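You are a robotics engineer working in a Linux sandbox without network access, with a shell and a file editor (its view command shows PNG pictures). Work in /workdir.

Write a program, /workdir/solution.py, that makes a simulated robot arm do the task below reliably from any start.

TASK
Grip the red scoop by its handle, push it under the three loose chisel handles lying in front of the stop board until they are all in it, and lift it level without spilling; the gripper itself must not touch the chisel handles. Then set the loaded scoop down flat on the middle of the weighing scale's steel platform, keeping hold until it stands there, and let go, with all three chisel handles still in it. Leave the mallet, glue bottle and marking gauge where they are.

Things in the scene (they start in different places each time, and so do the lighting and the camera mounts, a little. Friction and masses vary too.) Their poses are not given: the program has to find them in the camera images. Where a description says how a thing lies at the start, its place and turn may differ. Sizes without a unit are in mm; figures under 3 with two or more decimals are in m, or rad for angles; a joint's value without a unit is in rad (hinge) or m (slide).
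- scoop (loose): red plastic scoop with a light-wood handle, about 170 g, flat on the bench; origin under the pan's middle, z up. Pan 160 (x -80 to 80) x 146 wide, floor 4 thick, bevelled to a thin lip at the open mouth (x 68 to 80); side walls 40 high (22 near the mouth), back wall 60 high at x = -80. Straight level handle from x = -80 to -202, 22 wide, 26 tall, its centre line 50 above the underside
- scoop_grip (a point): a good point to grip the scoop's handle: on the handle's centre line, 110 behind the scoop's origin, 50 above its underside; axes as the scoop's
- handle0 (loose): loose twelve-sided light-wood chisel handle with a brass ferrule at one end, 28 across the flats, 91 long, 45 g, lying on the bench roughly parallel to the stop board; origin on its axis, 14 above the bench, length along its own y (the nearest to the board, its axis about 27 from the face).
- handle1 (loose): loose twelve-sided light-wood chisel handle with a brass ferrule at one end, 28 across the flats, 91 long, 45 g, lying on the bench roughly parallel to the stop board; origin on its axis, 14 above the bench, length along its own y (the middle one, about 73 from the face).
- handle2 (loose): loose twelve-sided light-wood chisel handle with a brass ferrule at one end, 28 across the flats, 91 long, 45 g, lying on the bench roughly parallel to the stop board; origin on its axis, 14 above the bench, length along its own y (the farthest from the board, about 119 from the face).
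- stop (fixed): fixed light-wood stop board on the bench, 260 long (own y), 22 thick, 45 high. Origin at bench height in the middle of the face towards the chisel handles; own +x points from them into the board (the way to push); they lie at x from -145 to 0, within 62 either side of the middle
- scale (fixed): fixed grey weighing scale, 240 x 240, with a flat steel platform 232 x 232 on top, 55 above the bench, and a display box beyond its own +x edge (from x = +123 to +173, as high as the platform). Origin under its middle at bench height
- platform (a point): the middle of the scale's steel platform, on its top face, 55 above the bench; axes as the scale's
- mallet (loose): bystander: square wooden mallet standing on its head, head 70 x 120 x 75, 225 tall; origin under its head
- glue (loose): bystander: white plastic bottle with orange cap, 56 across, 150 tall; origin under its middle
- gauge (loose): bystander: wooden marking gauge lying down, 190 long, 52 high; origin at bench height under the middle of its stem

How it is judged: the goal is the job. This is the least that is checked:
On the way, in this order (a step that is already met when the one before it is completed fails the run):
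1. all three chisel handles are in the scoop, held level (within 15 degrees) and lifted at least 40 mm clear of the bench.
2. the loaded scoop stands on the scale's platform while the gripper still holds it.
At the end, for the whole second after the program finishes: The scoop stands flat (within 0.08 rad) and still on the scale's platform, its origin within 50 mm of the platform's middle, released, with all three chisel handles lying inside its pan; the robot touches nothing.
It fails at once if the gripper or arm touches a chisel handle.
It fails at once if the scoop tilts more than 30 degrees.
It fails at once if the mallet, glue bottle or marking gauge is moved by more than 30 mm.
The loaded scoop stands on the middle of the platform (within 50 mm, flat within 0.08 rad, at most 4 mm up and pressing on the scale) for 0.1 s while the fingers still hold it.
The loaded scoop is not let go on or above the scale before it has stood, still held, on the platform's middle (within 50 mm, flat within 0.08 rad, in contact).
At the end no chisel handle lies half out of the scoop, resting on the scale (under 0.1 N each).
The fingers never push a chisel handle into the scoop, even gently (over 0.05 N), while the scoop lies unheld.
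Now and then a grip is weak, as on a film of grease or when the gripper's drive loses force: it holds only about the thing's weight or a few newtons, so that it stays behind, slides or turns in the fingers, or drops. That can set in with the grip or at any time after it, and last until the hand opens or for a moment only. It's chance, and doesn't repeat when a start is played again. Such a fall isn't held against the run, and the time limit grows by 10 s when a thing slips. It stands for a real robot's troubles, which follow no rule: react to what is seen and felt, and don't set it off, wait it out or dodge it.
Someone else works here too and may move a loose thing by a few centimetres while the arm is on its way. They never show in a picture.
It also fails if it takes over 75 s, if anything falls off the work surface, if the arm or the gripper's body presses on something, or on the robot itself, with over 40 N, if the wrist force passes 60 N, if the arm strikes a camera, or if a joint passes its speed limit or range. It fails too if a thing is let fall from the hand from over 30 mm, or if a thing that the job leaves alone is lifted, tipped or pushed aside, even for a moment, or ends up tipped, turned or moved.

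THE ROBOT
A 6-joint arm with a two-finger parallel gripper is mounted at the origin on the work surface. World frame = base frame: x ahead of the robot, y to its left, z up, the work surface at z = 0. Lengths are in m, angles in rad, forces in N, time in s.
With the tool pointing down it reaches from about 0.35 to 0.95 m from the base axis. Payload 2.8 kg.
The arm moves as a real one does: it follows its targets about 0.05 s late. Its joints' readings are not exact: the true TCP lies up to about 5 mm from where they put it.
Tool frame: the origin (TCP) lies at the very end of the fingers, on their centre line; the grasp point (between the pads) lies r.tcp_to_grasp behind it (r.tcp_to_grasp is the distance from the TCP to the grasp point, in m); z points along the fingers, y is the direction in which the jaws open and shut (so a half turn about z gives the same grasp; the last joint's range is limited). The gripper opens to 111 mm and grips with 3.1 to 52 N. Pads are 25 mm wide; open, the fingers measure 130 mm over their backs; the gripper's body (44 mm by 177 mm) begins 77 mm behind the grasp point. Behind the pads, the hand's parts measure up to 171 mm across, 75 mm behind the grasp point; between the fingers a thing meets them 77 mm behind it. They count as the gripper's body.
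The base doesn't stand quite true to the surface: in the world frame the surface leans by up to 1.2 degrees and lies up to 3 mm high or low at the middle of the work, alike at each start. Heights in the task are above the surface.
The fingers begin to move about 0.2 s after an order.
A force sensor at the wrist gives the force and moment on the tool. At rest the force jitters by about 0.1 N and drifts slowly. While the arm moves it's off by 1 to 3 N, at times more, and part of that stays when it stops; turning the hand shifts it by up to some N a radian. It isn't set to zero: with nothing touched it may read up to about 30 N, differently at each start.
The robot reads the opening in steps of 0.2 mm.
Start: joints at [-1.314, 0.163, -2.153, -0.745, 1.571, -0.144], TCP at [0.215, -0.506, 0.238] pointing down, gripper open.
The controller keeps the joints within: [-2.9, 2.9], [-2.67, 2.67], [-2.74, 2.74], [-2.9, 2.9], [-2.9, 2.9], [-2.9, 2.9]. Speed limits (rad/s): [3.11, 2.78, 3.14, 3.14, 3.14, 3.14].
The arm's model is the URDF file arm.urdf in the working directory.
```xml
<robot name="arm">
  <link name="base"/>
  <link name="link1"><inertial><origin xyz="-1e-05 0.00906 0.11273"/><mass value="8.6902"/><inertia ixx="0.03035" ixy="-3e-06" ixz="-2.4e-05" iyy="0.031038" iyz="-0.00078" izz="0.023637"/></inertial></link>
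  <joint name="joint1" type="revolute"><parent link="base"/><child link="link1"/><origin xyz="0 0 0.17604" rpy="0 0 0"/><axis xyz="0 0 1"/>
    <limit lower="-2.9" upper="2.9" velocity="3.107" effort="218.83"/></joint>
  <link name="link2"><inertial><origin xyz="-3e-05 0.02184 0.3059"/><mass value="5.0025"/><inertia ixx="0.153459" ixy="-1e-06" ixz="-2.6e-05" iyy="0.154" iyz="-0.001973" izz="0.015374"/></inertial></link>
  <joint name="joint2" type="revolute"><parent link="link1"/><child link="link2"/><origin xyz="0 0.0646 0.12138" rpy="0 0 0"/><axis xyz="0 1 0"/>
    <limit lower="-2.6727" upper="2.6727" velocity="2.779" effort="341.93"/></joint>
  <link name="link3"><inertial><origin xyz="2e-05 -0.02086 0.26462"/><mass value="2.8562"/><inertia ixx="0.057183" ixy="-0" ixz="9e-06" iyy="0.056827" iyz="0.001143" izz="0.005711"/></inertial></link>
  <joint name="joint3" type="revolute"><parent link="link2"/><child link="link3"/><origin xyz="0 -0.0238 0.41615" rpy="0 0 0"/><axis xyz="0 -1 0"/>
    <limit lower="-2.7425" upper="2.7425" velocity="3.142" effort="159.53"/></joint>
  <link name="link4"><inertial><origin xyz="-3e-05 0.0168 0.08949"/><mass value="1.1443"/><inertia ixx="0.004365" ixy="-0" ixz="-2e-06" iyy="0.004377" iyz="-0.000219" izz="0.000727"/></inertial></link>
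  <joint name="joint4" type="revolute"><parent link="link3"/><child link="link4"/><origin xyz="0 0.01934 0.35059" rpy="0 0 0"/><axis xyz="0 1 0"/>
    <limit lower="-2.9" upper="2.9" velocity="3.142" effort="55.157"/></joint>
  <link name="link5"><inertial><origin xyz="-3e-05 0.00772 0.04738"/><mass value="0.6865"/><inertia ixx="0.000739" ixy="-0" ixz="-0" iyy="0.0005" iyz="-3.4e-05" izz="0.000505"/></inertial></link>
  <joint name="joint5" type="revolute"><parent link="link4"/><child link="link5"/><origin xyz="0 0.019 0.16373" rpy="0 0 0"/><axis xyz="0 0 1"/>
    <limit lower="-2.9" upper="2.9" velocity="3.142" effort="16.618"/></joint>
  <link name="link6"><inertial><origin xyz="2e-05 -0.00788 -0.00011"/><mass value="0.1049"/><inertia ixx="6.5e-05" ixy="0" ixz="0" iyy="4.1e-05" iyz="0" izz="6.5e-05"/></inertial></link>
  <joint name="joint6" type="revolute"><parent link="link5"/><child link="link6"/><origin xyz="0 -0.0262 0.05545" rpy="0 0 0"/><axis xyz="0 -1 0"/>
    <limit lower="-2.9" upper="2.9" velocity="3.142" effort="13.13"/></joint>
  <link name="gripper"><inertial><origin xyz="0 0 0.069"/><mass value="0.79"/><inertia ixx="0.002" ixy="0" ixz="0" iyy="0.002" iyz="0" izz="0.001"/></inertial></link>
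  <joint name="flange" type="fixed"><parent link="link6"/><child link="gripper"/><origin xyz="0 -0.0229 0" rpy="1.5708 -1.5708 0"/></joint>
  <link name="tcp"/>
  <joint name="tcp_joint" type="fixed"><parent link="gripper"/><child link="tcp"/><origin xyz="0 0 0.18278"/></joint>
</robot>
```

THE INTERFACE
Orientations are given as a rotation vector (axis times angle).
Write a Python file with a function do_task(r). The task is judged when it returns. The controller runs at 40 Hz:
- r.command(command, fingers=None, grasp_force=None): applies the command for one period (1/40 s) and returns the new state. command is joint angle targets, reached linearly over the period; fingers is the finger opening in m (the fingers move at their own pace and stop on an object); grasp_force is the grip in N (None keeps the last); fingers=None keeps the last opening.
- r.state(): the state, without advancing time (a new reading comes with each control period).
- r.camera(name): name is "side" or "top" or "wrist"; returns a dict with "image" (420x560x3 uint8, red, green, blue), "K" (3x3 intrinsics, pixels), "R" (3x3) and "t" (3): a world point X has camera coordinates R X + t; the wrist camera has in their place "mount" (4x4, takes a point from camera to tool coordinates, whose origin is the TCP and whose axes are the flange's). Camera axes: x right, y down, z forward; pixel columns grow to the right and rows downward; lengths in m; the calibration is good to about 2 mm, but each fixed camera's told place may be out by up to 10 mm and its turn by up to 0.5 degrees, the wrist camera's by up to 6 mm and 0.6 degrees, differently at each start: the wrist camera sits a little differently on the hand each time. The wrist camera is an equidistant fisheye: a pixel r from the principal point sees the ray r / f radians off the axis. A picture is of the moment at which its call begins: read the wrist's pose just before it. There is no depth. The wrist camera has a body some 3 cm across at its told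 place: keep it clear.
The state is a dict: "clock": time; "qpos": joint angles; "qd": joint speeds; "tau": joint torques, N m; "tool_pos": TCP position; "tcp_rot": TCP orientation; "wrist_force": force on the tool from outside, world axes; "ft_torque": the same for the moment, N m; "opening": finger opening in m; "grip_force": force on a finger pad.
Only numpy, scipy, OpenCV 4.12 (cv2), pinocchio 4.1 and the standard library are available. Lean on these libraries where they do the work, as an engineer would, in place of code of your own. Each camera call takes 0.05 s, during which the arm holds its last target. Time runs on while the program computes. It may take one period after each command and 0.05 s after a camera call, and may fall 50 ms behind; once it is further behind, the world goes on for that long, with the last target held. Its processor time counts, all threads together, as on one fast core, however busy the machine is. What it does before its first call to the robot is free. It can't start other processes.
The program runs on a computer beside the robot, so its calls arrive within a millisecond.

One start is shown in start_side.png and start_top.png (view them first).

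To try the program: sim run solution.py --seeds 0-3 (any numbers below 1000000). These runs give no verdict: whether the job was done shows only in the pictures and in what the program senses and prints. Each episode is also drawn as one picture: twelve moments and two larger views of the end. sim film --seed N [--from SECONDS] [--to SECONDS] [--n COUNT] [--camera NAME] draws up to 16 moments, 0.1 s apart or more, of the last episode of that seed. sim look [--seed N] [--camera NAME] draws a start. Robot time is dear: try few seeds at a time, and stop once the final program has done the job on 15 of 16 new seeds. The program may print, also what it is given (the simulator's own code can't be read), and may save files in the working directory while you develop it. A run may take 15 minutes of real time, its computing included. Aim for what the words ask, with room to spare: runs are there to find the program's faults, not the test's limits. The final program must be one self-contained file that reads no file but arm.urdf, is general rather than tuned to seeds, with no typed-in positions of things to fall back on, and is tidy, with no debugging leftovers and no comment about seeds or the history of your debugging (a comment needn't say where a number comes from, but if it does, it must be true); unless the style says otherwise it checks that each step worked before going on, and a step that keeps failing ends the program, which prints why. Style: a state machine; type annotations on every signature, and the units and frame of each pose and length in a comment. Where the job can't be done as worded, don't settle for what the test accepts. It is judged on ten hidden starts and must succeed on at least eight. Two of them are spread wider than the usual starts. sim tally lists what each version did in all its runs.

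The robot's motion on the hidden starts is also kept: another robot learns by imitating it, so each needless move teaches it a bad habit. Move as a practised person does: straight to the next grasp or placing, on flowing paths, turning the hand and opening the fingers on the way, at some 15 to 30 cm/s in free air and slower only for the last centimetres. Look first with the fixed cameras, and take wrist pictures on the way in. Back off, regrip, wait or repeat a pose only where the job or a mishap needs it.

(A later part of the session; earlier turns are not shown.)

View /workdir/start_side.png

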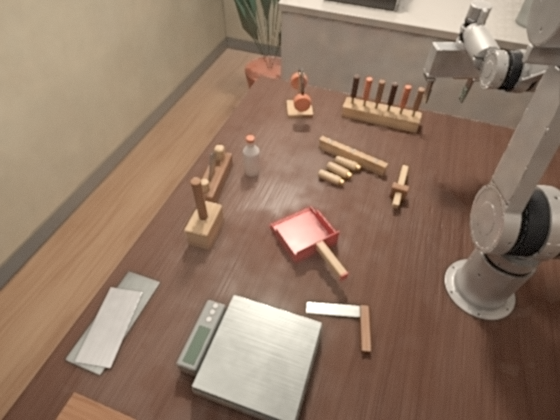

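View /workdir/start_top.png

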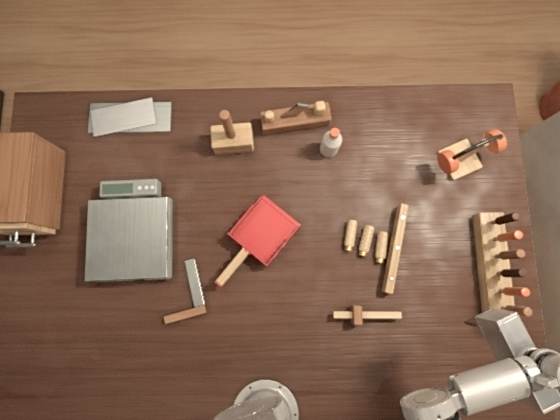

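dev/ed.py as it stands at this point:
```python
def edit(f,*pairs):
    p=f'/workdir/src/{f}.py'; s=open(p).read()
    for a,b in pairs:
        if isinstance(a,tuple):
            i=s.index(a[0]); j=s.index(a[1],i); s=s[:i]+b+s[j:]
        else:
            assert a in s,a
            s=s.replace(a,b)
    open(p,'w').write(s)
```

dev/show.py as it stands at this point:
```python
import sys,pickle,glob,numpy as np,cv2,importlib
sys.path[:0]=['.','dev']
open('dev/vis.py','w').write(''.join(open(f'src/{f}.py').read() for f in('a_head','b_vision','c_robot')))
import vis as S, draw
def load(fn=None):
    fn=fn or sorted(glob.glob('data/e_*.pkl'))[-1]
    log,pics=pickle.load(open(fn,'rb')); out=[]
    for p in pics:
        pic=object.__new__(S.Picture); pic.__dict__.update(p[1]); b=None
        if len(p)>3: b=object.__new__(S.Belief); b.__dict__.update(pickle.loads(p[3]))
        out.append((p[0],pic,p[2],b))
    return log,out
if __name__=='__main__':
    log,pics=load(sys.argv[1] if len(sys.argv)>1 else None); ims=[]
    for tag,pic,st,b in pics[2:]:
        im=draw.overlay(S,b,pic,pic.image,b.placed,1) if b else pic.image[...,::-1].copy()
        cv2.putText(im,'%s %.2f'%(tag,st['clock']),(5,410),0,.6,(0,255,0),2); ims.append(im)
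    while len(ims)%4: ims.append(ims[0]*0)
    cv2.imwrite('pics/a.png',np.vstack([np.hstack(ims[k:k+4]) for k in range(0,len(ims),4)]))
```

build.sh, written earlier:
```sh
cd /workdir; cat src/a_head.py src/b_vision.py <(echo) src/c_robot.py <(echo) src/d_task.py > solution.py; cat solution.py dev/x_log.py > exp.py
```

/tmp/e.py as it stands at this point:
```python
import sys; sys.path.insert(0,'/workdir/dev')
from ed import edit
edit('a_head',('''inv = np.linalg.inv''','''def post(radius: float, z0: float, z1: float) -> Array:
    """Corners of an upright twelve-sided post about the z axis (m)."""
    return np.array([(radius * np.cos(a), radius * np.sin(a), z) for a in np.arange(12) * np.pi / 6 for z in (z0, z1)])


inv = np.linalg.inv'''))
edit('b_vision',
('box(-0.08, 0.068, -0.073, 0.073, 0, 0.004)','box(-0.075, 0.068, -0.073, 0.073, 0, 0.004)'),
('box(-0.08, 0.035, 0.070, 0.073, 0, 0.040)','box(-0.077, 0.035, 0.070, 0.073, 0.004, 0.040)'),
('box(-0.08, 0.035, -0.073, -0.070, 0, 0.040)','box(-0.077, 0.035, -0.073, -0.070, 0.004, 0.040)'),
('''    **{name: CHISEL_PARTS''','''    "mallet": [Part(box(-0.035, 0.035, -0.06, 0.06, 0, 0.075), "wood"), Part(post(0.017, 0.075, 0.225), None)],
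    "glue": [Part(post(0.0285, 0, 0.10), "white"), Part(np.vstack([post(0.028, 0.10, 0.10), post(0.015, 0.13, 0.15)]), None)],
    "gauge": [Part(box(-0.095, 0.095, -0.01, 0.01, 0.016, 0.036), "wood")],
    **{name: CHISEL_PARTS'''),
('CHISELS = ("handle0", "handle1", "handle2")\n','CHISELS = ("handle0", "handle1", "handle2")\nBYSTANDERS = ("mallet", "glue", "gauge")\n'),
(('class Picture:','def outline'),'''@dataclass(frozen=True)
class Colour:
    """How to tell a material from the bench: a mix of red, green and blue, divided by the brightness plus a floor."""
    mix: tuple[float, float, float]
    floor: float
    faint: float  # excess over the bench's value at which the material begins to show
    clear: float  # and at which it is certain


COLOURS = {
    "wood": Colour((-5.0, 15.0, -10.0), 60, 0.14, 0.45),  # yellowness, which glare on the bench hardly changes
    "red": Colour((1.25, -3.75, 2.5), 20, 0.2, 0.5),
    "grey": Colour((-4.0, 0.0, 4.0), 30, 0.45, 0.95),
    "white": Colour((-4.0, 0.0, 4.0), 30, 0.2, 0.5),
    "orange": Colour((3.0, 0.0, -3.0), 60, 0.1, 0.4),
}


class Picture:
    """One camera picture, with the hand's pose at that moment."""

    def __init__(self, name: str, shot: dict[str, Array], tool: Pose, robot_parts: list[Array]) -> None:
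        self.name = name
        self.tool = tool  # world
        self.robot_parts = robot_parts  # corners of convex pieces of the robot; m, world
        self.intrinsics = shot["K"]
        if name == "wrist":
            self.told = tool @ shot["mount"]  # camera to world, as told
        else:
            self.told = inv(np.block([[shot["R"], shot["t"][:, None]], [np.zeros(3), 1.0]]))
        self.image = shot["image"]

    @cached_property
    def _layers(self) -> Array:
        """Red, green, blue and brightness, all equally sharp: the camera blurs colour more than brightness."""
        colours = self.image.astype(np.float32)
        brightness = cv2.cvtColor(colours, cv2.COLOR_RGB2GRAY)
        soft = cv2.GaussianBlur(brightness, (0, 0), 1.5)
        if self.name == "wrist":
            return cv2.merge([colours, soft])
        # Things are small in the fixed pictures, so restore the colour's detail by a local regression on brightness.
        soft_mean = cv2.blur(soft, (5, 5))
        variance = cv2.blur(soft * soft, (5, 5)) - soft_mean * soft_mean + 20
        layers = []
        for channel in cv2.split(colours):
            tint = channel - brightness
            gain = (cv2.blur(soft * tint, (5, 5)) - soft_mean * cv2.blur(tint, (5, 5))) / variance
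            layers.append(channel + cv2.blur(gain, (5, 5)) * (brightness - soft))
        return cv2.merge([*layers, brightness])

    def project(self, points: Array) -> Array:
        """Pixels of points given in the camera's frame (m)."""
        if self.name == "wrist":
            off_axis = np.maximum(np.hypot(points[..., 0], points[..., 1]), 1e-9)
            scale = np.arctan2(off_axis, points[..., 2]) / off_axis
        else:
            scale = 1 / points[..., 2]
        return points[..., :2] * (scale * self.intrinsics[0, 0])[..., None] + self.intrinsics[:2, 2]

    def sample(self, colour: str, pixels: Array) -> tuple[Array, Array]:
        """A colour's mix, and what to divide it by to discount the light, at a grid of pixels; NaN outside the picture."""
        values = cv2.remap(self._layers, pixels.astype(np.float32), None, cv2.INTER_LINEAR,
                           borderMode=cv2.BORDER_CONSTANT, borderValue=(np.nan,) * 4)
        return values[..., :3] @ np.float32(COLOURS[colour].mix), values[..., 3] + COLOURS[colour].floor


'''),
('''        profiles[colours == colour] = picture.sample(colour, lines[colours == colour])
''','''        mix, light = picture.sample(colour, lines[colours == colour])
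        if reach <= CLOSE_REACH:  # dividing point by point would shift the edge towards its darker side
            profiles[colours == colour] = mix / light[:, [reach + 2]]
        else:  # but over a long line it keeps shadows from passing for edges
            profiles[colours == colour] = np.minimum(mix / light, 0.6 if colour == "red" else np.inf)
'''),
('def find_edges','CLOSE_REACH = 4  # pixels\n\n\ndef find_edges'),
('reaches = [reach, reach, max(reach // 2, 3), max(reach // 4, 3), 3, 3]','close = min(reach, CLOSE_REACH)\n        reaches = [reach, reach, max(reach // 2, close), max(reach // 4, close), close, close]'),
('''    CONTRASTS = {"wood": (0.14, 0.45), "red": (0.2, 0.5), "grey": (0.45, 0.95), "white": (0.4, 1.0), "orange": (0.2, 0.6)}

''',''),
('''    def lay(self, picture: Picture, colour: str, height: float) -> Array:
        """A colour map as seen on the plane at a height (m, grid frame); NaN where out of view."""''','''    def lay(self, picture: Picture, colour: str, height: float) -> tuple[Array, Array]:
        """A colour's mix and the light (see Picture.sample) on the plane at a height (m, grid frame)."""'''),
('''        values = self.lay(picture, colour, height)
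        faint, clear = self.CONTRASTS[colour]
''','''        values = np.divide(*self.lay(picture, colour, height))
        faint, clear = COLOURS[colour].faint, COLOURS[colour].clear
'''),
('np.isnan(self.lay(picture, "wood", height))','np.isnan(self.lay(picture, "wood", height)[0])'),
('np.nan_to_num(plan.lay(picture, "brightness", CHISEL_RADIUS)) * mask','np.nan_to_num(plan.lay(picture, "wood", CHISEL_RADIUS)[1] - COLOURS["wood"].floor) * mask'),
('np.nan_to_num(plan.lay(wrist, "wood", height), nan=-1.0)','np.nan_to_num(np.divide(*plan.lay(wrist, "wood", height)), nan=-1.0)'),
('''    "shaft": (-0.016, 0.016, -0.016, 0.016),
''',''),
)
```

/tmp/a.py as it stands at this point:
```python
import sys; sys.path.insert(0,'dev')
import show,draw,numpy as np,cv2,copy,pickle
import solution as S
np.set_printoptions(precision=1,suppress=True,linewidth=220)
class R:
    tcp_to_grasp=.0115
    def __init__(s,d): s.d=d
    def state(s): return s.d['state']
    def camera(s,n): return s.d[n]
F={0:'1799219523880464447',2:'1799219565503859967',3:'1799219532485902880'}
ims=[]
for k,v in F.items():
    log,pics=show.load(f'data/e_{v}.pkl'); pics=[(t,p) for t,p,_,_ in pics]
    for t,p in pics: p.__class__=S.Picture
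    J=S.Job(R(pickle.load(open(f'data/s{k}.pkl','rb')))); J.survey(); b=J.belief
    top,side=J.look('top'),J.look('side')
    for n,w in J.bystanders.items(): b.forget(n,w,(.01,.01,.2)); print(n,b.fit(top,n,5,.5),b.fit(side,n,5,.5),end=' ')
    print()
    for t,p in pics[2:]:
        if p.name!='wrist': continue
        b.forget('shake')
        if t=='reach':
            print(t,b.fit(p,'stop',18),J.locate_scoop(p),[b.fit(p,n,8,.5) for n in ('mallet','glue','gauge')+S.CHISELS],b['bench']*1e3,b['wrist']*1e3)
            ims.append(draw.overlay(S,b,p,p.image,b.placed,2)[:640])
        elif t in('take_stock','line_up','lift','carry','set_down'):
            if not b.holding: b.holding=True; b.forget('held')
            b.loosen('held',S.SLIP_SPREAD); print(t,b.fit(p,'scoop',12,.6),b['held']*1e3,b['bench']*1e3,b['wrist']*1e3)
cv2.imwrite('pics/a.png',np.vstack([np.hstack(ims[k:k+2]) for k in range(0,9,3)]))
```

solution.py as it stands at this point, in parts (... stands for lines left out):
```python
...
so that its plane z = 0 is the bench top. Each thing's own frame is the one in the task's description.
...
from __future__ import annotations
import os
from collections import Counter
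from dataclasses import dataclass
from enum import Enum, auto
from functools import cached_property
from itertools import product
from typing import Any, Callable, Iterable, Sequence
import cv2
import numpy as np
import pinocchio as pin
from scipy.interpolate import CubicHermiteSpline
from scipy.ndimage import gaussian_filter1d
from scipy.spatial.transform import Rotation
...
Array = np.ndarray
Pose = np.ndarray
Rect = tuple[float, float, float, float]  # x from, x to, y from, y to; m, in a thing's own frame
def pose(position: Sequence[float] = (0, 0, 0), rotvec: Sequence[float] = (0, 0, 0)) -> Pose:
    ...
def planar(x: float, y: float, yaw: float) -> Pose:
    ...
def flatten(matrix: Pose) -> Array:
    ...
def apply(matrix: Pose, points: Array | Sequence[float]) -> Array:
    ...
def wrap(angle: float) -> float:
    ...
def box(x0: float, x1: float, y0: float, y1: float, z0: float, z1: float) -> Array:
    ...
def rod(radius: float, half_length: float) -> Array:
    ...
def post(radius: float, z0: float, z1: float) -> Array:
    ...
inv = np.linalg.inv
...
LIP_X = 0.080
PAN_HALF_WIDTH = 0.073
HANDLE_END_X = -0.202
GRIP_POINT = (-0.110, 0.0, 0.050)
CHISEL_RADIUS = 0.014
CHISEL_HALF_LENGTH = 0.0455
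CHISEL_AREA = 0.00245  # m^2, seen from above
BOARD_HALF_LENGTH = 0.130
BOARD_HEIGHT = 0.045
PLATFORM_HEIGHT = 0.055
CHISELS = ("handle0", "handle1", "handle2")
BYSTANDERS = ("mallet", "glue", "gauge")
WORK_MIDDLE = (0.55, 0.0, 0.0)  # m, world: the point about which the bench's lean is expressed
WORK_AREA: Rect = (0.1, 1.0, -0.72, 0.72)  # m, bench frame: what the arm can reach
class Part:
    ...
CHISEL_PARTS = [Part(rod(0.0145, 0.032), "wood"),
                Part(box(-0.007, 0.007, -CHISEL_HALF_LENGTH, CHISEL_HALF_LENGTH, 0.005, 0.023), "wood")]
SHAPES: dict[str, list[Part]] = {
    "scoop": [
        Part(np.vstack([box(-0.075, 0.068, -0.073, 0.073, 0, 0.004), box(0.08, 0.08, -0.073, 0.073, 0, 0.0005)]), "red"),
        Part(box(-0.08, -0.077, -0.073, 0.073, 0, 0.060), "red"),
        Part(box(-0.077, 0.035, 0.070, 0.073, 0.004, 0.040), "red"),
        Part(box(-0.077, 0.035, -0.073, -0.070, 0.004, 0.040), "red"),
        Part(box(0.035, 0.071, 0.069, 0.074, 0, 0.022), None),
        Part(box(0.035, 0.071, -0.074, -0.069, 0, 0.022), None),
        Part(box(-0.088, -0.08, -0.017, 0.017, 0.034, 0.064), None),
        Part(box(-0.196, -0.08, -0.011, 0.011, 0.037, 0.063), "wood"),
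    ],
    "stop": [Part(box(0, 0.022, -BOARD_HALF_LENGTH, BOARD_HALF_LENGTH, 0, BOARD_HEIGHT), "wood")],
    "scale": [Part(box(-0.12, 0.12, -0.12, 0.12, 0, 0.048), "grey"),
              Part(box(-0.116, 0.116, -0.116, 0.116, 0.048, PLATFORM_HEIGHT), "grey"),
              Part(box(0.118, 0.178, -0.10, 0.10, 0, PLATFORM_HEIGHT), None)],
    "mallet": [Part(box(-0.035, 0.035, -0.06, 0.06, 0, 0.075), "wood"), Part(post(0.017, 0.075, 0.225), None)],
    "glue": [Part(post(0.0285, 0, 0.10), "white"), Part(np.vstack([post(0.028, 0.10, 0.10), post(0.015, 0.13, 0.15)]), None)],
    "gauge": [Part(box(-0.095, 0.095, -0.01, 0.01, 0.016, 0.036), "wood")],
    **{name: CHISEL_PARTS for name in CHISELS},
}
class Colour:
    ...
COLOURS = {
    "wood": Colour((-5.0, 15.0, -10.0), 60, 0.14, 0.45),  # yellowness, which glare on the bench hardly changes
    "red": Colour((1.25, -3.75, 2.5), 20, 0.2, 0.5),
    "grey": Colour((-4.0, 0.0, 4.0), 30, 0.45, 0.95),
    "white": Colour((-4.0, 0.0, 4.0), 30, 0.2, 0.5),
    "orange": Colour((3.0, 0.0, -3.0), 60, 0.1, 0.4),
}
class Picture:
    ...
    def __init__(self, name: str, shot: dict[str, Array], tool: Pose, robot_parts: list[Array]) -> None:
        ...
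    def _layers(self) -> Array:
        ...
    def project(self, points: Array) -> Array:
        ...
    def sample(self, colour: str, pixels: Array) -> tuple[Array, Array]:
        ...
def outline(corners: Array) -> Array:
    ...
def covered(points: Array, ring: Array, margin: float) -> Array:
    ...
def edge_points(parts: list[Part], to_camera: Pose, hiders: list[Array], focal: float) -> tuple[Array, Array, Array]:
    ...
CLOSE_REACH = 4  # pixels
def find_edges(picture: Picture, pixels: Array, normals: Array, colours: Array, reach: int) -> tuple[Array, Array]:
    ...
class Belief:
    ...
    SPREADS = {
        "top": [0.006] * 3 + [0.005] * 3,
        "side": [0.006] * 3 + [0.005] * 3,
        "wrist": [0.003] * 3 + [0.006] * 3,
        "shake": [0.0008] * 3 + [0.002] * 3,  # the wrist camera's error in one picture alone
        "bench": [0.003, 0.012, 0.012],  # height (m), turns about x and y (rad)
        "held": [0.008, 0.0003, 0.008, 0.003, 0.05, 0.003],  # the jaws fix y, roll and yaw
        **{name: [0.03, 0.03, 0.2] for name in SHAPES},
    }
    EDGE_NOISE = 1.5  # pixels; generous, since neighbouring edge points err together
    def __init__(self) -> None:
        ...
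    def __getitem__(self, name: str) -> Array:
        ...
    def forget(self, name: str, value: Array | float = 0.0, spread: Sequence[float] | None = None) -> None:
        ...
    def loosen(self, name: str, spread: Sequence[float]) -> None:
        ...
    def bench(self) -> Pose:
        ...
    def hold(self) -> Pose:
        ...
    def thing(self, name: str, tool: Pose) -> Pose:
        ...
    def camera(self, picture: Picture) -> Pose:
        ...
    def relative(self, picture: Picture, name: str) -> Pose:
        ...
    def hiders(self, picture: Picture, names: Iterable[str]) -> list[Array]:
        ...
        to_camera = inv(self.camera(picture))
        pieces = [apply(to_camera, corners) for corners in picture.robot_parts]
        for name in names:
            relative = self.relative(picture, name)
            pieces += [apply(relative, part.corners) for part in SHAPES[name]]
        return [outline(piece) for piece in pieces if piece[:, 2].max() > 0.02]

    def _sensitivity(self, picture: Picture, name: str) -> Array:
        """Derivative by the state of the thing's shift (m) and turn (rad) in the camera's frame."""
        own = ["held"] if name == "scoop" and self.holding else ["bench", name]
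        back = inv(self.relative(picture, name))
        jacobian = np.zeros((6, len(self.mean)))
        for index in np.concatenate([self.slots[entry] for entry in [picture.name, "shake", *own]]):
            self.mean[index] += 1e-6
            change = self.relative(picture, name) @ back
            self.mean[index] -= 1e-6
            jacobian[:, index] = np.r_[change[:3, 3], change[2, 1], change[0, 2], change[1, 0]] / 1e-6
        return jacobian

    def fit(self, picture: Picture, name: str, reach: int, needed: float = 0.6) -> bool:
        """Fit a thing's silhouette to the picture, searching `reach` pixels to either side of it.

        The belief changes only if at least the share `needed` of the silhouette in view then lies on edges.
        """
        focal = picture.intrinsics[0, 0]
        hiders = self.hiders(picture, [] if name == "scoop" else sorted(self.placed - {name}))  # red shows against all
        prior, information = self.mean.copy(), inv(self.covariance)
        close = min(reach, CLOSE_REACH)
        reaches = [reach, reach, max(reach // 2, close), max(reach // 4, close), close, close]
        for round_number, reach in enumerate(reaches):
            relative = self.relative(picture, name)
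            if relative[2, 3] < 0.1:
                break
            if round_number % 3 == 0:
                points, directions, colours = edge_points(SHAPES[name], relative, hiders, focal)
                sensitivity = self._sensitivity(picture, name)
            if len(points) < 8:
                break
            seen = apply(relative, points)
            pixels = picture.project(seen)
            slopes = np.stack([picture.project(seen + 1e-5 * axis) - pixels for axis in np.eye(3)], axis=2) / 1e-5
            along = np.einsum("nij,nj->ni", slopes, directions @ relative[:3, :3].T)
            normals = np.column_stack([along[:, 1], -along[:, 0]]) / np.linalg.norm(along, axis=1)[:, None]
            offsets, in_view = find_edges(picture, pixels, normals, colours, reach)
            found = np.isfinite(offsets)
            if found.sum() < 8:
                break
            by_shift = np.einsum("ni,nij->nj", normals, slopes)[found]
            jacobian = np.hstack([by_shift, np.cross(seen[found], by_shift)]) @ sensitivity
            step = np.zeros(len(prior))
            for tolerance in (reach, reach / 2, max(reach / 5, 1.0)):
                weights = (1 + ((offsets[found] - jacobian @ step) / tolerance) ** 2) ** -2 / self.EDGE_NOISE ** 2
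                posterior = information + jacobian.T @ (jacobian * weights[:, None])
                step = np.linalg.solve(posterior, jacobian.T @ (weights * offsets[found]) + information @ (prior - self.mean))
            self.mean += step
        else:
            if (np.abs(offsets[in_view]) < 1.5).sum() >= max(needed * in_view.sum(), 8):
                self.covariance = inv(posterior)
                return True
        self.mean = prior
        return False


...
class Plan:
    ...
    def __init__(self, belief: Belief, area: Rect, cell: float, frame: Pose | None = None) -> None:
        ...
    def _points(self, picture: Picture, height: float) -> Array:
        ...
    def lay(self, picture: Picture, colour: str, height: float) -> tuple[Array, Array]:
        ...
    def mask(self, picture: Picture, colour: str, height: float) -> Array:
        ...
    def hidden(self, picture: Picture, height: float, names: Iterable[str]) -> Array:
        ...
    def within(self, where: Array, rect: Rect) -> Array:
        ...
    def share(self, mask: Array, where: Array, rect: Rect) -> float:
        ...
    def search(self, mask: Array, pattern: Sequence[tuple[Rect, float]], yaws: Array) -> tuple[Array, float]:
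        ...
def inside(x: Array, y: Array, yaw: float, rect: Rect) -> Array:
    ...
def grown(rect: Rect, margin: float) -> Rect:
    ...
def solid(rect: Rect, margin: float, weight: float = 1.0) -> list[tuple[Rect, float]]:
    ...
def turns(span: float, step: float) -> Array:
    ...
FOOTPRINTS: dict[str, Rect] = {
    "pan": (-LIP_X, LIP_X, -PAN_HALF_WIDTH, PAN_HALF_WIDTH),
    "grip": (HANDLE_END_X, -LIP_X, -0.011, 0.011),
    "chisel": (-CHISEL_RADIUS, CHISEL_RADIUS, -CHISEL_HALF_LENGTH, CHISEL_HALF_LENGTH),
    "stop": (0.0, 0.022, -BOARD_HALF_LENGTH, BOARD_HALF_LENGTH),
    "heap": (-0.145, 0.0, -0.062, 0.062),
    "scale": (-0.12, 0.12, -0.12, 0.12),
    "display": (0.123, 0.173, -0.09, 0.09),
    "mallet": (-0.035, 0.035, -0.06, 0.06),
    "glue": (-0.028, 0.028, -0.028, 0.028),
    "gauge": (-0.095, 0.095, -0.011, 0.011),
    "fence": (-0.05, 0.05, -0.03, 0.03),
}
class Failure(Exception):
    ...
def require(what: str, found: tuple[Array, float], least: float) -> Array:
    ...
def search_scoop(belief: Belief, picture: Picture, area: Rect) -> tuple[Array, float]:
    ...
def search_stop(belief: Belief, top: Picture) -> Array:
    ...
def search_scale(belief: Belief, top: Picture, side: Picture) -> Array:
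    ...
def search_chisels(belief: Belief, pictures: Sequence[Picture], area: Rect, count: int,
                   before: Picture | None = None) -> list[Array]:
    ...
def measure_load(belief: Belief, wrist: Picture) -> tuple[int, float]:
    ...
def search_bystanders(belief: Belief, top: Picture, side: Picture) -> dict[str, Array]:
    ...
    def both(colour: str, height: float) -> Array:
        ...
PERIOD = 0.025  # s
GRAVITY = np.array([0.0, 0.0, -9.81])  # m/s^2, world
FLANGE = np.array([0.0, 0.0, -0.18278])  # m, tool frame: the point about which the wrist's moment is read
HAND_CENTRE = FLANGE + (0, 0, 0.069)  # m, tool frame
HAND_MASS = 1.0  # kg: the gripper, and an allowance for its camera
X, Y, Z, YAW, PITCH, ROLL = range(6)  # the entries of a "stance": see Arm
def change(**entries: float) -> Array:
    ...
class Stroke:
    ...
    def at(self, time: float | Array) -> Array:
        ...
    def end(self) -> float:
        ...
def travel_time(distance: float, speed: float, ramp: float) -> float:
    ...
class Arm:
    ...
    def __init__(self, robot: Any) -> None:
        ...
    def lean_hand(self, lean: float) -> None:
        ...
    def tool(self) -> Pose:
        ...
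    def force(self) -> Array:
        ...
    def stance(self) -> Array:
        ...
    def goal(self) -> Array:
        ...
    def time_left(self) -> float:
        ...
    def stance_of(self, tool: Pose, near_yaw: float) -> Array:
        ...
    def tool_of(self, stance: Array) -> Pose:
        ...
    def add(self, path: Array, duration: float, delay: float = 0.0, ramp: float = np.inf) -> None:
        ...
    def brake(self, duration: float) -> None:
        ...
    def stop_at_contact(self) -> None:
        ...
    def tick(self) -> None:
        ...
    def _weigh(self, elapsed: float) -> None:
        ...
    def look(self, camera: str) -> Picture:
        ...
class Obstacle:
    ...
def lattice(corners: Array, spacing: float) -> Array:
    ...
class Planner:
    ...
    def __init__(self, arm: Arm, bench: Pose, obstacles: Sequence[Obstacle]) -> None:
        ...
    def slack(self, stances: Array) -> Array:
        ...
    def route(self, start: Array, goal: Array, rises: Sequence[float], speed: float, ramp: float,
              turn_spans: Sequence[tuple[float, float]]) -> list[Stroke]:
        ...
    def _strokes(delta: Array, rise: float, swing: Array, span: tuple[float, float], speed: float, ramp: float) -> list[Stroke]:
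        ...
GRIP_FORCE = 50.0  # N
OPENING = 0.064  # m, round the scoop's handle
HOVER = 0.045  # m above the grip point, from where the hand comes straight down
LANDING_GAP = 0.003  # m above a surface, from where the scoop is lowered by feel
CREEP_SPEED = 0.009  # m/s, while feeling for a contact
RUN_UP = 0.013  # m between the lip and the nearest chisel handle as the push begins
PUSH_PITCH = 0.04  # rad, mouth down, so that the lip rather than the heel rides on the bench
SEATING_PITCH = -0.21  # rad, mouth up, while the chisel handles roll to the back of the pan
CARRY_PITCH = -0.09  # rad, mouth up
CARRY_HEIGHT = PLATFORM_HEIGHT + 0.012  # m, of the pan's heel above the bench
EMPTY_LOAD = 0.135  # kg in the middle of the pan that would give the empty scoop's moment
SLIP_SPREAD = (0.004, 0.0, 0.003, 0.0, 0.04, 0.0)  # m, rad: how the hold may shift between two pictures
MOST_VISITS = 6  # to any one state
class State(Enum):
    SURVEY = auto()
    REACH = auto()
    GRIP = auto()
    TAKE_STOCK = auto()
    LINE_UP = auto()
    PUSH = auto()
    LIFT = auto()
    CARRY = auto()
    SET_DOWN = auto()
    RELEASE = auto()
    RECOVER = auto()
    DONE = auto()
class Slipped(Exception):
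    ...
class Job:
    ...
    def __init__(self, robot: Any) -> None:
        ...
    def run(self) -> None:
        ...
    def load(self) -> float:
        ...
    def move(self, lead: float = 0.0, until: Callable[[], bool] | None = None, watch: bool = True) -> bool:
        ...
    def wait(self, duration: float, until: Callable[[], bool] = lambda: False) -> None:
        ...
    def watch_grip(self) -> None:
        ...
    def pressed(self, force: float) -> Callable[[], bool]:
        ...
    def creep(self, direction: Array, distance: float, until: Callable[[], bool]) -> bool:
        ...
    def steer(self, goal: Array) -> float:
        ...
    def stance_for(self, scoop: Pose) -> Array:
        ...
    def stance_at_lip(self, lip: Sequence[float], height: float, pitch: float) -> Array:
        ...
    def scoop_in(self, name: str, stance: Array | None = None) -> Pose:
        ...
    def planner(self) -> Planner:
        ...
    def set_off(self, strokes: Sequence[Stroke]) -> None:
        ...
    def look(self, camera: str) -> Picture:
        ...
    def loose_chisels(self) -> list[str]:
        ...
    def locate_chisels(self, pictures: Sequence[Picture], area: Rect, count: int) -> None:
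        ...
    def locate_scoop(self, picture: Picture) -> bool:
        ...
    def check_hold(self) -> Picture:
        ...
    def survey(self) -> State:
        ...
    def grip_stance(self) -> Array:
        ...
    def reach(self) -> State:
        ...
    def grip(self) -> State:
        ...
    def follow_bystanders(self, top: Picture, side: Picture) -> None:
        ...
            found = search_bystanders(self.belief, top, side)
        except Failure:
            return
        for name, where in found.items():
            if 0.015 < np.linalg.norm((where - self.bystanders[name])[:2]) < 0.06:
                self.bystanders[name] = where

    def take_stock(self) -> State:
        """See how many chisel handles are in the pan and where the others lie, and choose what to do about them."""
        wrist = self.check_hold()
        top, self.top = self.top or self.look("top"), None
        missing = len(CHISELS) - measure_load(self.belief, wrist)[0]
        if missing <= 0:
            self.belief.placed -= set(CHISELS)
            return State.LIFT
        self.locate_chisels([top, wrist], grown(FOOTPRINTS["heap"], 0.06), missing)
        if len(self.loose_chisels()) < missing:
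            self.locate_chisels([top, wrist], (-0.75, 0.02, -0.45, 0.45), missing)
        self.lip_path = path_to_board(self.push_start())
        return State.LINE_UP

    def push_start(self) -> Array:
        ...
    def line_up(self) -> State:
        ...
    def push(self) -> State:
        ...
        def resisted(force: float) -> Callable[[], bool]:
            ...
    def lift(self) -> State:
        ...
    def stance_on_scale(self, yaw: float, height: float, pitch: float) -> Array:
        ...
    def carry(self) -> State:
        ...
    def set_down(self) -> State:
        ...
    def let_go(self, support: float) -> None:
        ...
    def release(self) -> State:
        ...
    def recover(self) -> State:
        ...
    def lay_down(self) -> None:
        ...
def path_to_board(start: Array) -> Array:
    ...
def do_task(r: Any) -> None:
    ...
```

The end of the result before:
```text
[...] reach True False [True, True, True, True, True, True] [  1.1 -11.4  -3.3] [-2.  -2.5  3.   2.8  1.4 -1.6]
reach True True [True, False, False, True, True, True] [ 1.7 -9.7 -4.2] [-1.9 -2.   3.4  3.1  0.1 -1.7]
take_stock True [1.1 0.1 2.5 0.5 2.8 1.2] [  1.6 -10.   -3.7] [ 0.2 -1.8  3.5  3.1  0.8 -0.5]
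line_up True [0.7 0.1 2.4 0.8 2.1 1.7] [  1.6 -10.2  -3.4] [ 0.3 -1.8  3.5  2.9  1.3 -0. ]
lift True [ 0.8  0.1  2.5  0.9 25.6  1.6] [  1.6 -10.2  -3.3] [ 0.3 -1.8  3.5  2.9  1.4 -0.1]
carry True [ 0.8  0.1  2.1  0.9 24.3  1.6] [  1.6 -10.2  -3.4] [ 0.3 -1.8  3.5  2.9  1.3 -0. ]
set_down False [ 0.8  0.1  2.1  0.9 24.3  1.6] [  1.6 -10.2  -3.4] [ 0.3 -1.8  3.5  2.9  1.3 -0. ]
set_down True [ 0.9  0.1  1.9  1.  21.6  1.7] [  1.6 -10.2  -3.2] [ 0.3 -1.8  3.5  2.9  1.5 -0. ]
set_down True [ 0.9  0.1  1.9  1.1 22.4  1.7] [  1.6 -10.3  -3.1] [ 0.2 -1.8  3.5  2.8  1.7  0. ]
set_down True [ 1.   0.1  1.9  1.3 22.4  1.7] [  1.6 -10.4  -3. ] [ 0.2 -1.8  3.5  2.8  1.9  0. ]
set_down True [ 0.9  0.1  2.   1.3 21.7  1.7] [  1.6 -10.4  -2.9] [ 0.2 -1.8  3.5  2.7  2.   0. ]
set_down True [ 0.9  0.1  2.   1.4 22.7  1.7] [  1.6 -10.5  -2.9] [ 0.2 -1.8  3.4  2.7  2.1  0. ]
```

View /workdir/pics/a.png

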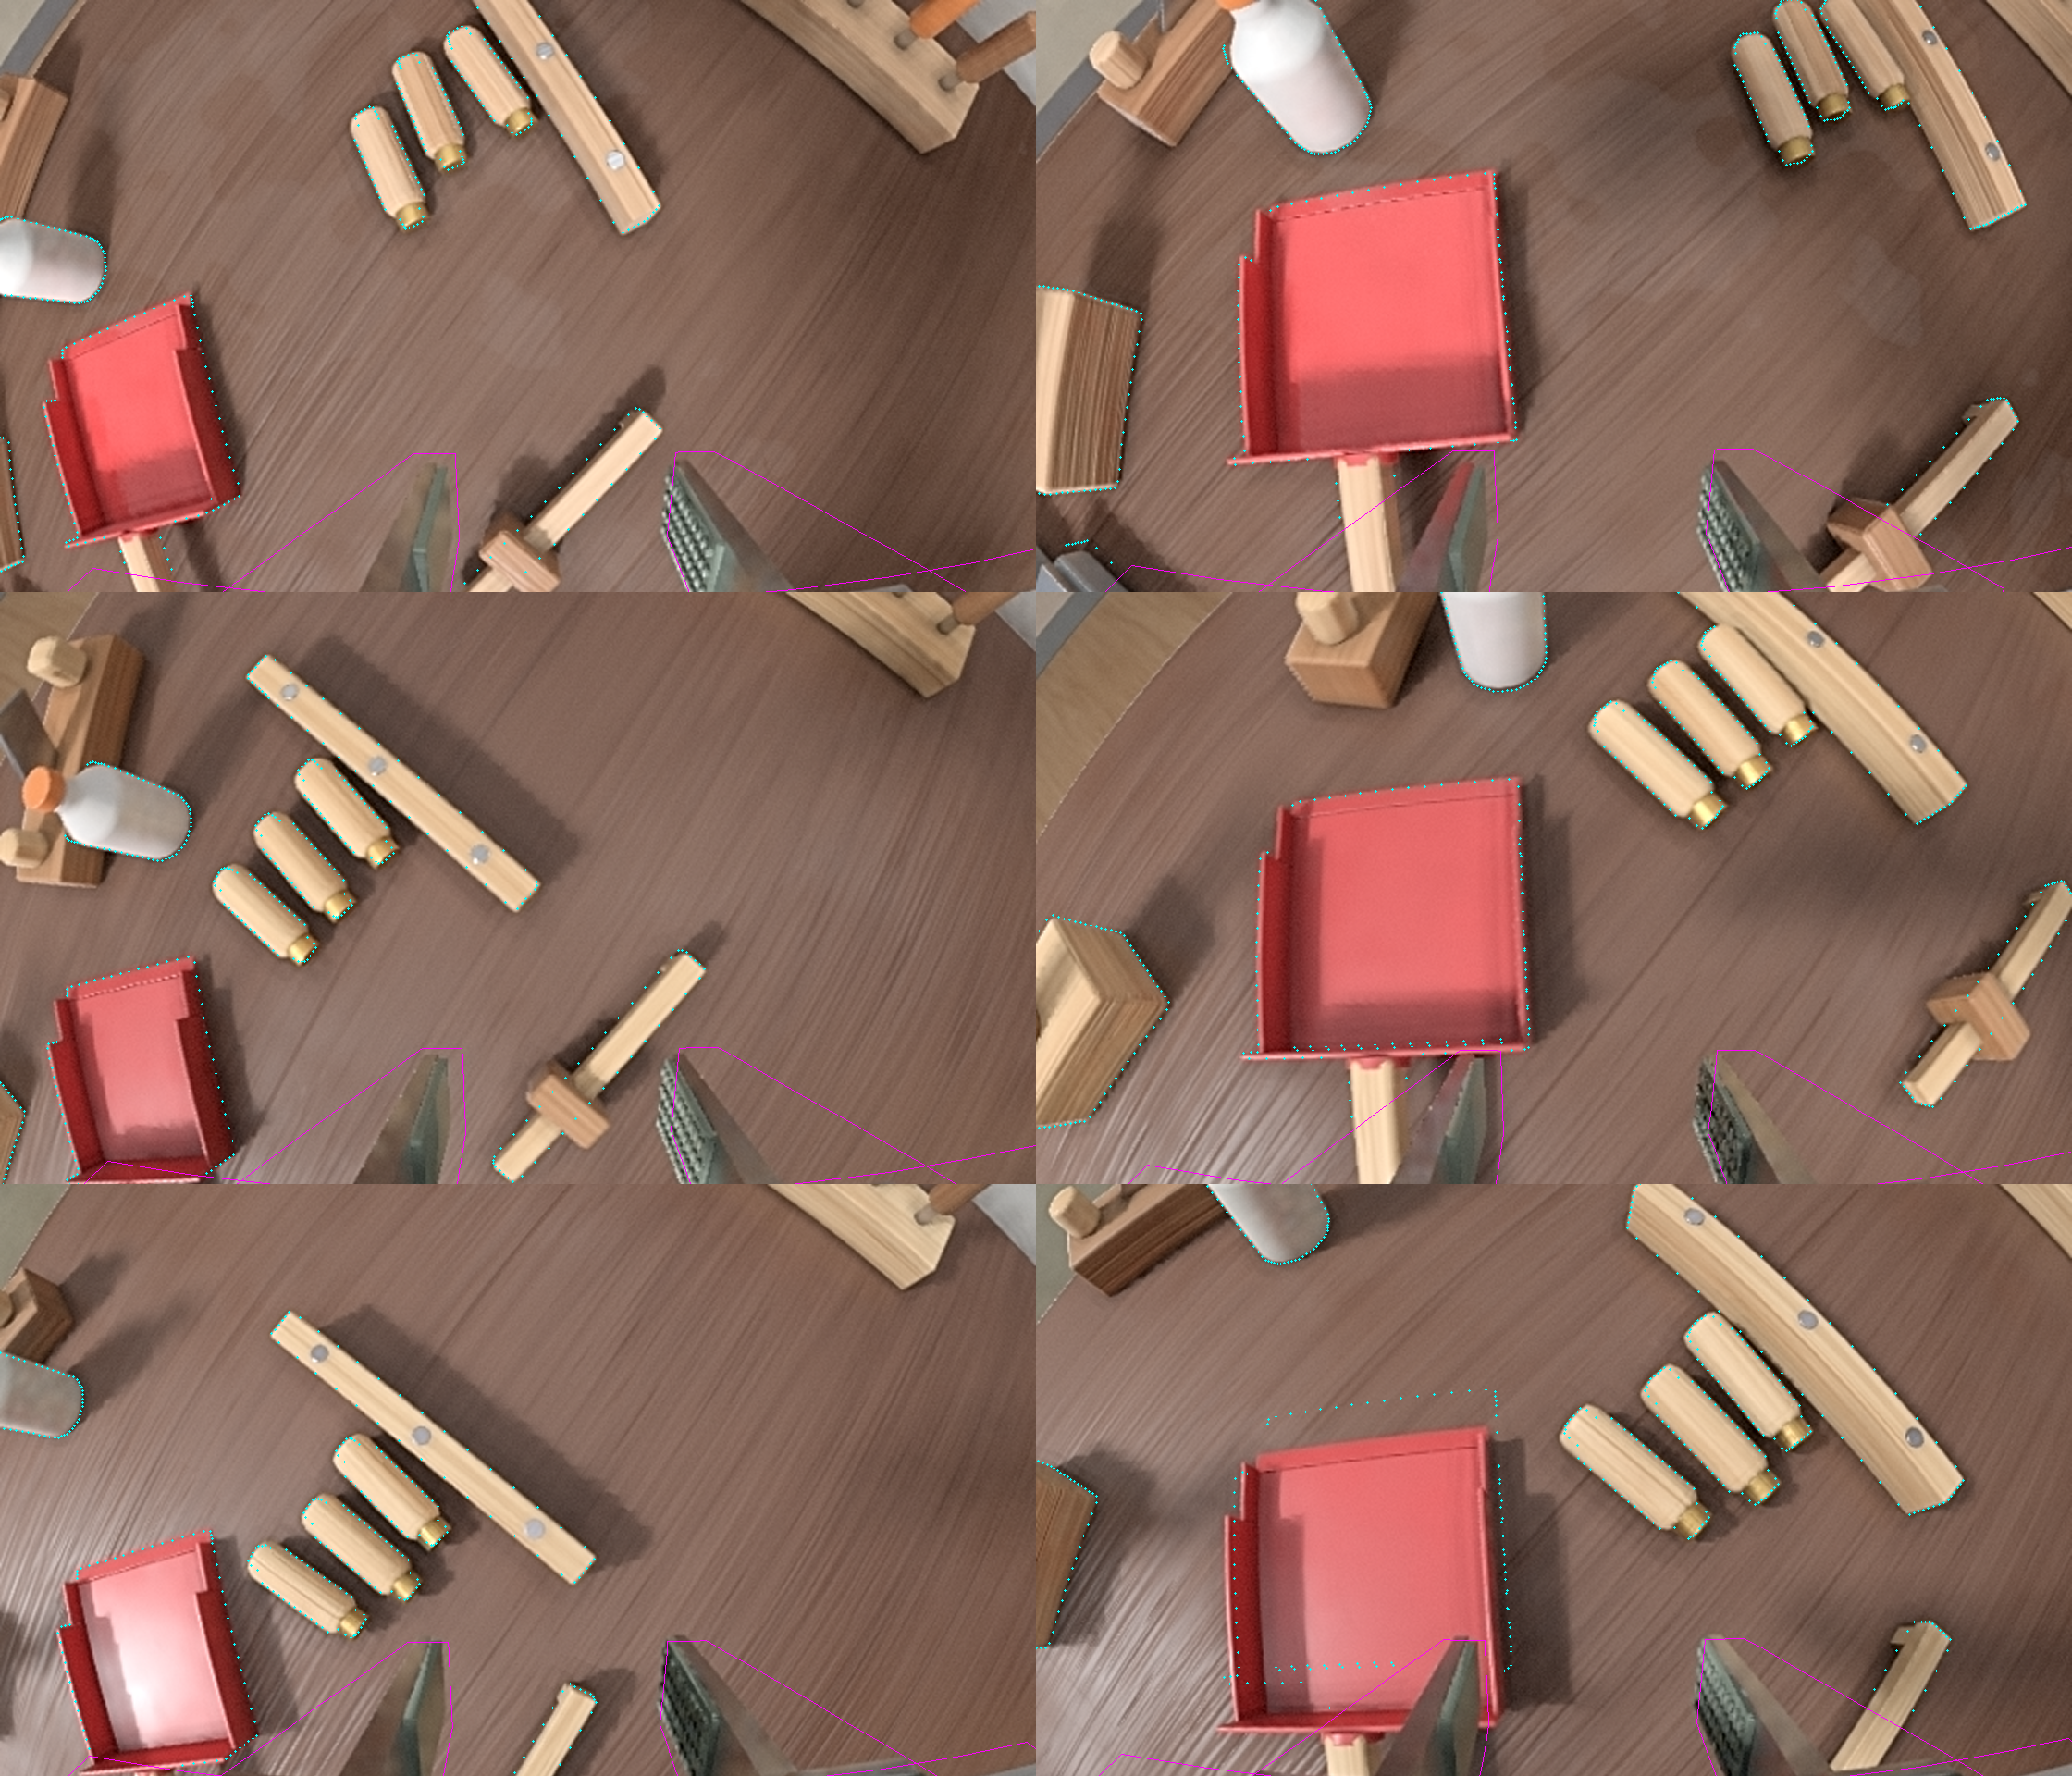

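```bash
cd /workdir; cat > /tmp/e.py <<'E'
import sys; sys.path.insert(0,'/workdir/dev')
from ed import edit
edit('b_vision',('box(-0.075, 0.068,','box(-0.078, 0.068,'),('box(-0.077, 0.035','box(-0.078, 0.035'))
E
python /tmp/e.py; bash dev/build.sh
cat > /tmp/b.py <<'E'
import sys; sys.path.insert(0,'dev')
import show,draw,numpy as np,cv2,copy,pickle,pinocchio as pin
import solution as S
np.set_printoptions(precision=1,suppress=True,linewidth=220)
class R:
    tcp_to_grasp=.0115
    def __init__(s,d): s.d=d
    def state(s): return s.d['state']
    def camera(s,n): return s.d[n]
F={0:'1799219523880464447',2:'1799219565503859967',3:'1799219532485902880'}
S.Belief.SPREADS['delay']=[0.02]
cam=S.Belief.camera
def c2(self,p):
    T=cam(self,p)
    if hasattr(p,'tw'):
        d=-self['delay'][0]; o=p.tool[:3,3]; T=S.pose(o+p.tw[:3]*d,p.tw[3:]*d)@S.pose(-o)@T
    return T
S.Belief.camera=c2
import inspect
src=inspect.getsource(S.Belief._sensitivity).replace('"shake",','"shake","delay",'); import textwrap; ns={}; exec(textwrap.dedent(src),S.__dict__,ns); S.Belief._sensitivity=ns['_sensitivity']
ss=S.search_scoop
def s2(*a):
    o=ss(*a); print('search',o[0]*1e3,o[1]); return o
S.search_scoop=s2
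for k,v in F.items():
    log,pics=show.load(f'data/e_{v}.pkl')
    J=S.Job(R(pickle.load(open(f'data/s{k}.pkl','rb')))); J.survey(); b=J.belief; A=J.arm
    top,side=J.look('top'),J.look('side')
    for n,w in J.bystanders.items(): b.forget(n,w,(.01,.01,.2)); b.fit(top,n,5,.5),b.fit(side,n,5,.5)
    for t,p,st,_ in pics[2:]:
        p.__class__=S.Picture
        if p.name!='wrist': continue
        p.tw=pin.computeFrameJacobian(A.model,A.data,st['qpos'],A.tcp,pin.LOCAL_WORLD_ALIGNED)@st['qd']
        b.forget('shake')
        if t=='reach': ok=[b.fit(p,'stop',18),J.locate_scoop(p)]
        elif t in('take_stock','line_up','lift','carry'):
            if not b.holding: b.holding=True; b.forget('held')
            b.loosen('held',S.SLIP_SPREAD); ok=[b.fit(p,'scoop',12,.6),b.fit(p,'stop',8)]
            if t=='lift': b.placed-=set(S.CHISELS)
        else: continue
        ok+=[b.fit(p,n,8,.5) for n in ('mallet','glue')+S.CHISELS if n in b.placed]
        i=b.slots['delay'][0]
        print(t,np.array(ok,int),np.linalg.norm(p.tw[:3]).round(2),'delay',b['delay']*1e3,(b.covariance[i,i]**.5*1e3).round(1),b['bench']*1e3,b['wrist']*1e3,b['stop']*1e3,b['scoop']*1e3)
E
python /tmp/b.py
```

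```text
search [ 635.2  -68.9 -654.5] 0.8989965319633484
reach [1 1 1 1 1 1 1] 0.28 delay [-9.6] 10.4 [ 0.2  1.9 -3.7] [-2.2 -1.9  3.2  0.6  2.2  2.2] [  531.8  -451.6 -1990.1] [ 633.   -67.7 -660.5]
reach [1 1 1 1 1 1 1] 0.31 delay [-11.8] 8.3 [ 0.2  0.9 -5.7] [-2.2 -2.   2.9 -0.9  1.6  3.6] [  531.8  -451.4 -1990. ] [ 633.5  -67.4 -660.3]
reach [0 1 1 1 1 1 0] 0.09 delay [-2.1] 4.8 [ 0.8 -0.8 -4.7] [-3.6 -1.7  3.4  0.8 -1.8  2.7] [  531.8  -451.8 -1992.2] [ 633.9  -69.3 -660.7]
take_stock [1 0 1 1 0 0 0] 0.01 delay [-4.] 4.0 [ 1.  -3.9 -5. ] [-1.1 -1.7  2.7  1.8 -1.3  2.5] [  530.7  -453.6 -1991.9] [ 632.5  -71.4 -659.8]
line_up [1 0 0 1 0 1 0] 0.24 delay [1.8] 2.7 [ 1.1 -5.  -3. ] [-1.4  0.2  3.3  2.2 -0.9  1.8] [  528.8  -452.6 -1993. ] [ 630.7  -70.8 -660.6]
lift [1 1 0 0] 0.02 delay [0.7] 2.6 [ 1.3 -5.8 -2.2] [-1.3  0.1  3.   2.1  0.1  2.3] [  528.7  -452.7 -1993.4] [ 630.7  -71.  -660.9]
carry [1 0 0 0] 0.13 delay [0.9] 2.5 [ 1.3 -5.8 -2.2] [-1.2  0.   3.   2.1  0.2  2.5] [  528.7  -452.8 -1993.5] [ 630.7  -71.  -661. ]
search [ 653.8  -17.  -785.4] 0.8613702654838562
reach [1 1 1 1 1 1 1] 0.28 delay [-9.9] 11.5 [-1.5  1.2 -5.4] [-2.1 -2.6 -0.8  1.9 -5.1 -0. ] [  582.3  -302.4 -1754. ] [ 655.   -12.9 -848.7]
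reach [1 1 1 1 1 1 1] 0.31 delay [-10.5] 9.7 [-0.8 -4.3 -7.6] [-2.3 -4.7  0.3 -1.6 -7.2 -4.4] [  580.   -301.2 -1750.7] [ 671.9  -20.7 -844.5]
reach [1 1 1 1 1 0 1] 0.09 delay [5.8] 5.1 [-0.1 -3.4 -8.8] [ -4.6  -4.    1.2  -1.9 -10.7  -6.9] [  579.3  -301.9 -1750.6] [ 670.9  -21.5 -848.9]
take_stock [1 0 1 0 1 1 0] 0.01 delay [7.2] 4.0 [ 0.1 -5.6 -6.7] [ 1.  -4.   1.2 -2.  -9.2 -5.4] [  573.7  -305.5 -1752.6] [ 665.8  -25.7 -851. ]
take_stock [1 0 0 1 1 0 0] 0.0 delay [8.2] 3.7 [ 0.4 -6.5 -6.9] [ 0.8 -3.   1.1 -2.  -8.4 -5.7] [  573.   -305.  -1752.4] [ 665.1  -25.2 -851.1]
line_up [1 0 0 1 1 0 0] 0.15 delay [6.9] 3.0 [ 0.5 -7.4 -6.2] [ 0.6 -2.9  1.  -2.  -7.5 -5.3] [  573.   -304.8 -1752.8] [ 665.2  -25.2 -851.5]
lift [1 1 0 1] 0.01 delay [6.8] 2.9 [ 0.7 -7.6 -6.1] [ 0.5 -3.   0.7 -1.9 -7.1 -5.8] [  573.2  -305.1 -1751.8] [ 665.2  -25.3 -851.1]
carry [1 0 1 0] 0.13 delay [5.3] 2.5 [ 1.2 -6.1 -6.4] [ 0.6 -3.4  0.3 -4.  -7.3 -6.1] [  573.2  -304.8 -1751.5] [ 665.1  -25.1 -851.1]
search [ 585.9  -50.9 -785.4] 0.9138295650482178
reach [1 1 0 1 1 1 1] 0.28 delay [-1.2] 11.5 [  1.1 -16.8   1.3] [-1.1 -2.6  2.1  2.8 -2.2 -0.7] [  486.4  -283.2 -1669.8] [ 591.6  -43.8 -768.1]
reach [1 1 1 1 1 1 1] 0.31 delay [-7.3] 8.3 [  0.9 -14.   -1.6] [-0.9 -3.2  2.4  2.2  1.7 -0.6] [  487.2  -283.2 -1667.2] [ 579.1  -22.7 -757.1]
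reach [1 1 1 0 1 1 1] 0.14 delay [-3.4] 5.5 [  1.7 -11.1  -2.6] [-1.3 -2.4  3.2  2.8 -0.3 -1.9] [  487.3  -282.6 -1667.3] [ 578.6  -23.  -762.1]
take_stock [1 0 1 0 1 1 1] 0.01 delay [0.1] 3.9 [  2.  -10.5  -2.1] [ 0.9 -1.7  3.7  2.5 -1.1 -0.8] [  484.8  -284.  -1669.2] [ 576.5  -24.7 -763.6]
line_up [1 0 0 1 0 0 1] 0.07 delay [0.9] 2.5 [  2.1 -11.2  -1.2] [ 0.6  0.4  3.4  1.3  0.7 -0.4] [  482.9  -282.5 -1669.6] [ 574.7  -23.2 -764.3]
lift [1 1 0 0] 0.01 delay [0.9] 2.4 [  2.  -11.4  -1.1] [ 0.5  0.3  3.5  1.5  0.9 -0.8] [  483.2  -282.6 -1669.3] [ 574.8  -23.2 -764. ]
carry [1 1 0 0] 0.12 delay [1.6] 2.2 [  2.1 -11.3  -0.1] [0.2 0.3 3.4 0.9 1.8 0.7] [  482.9  -282.5 -1670.8] [ 574.8  -23.2 -765.4]
```

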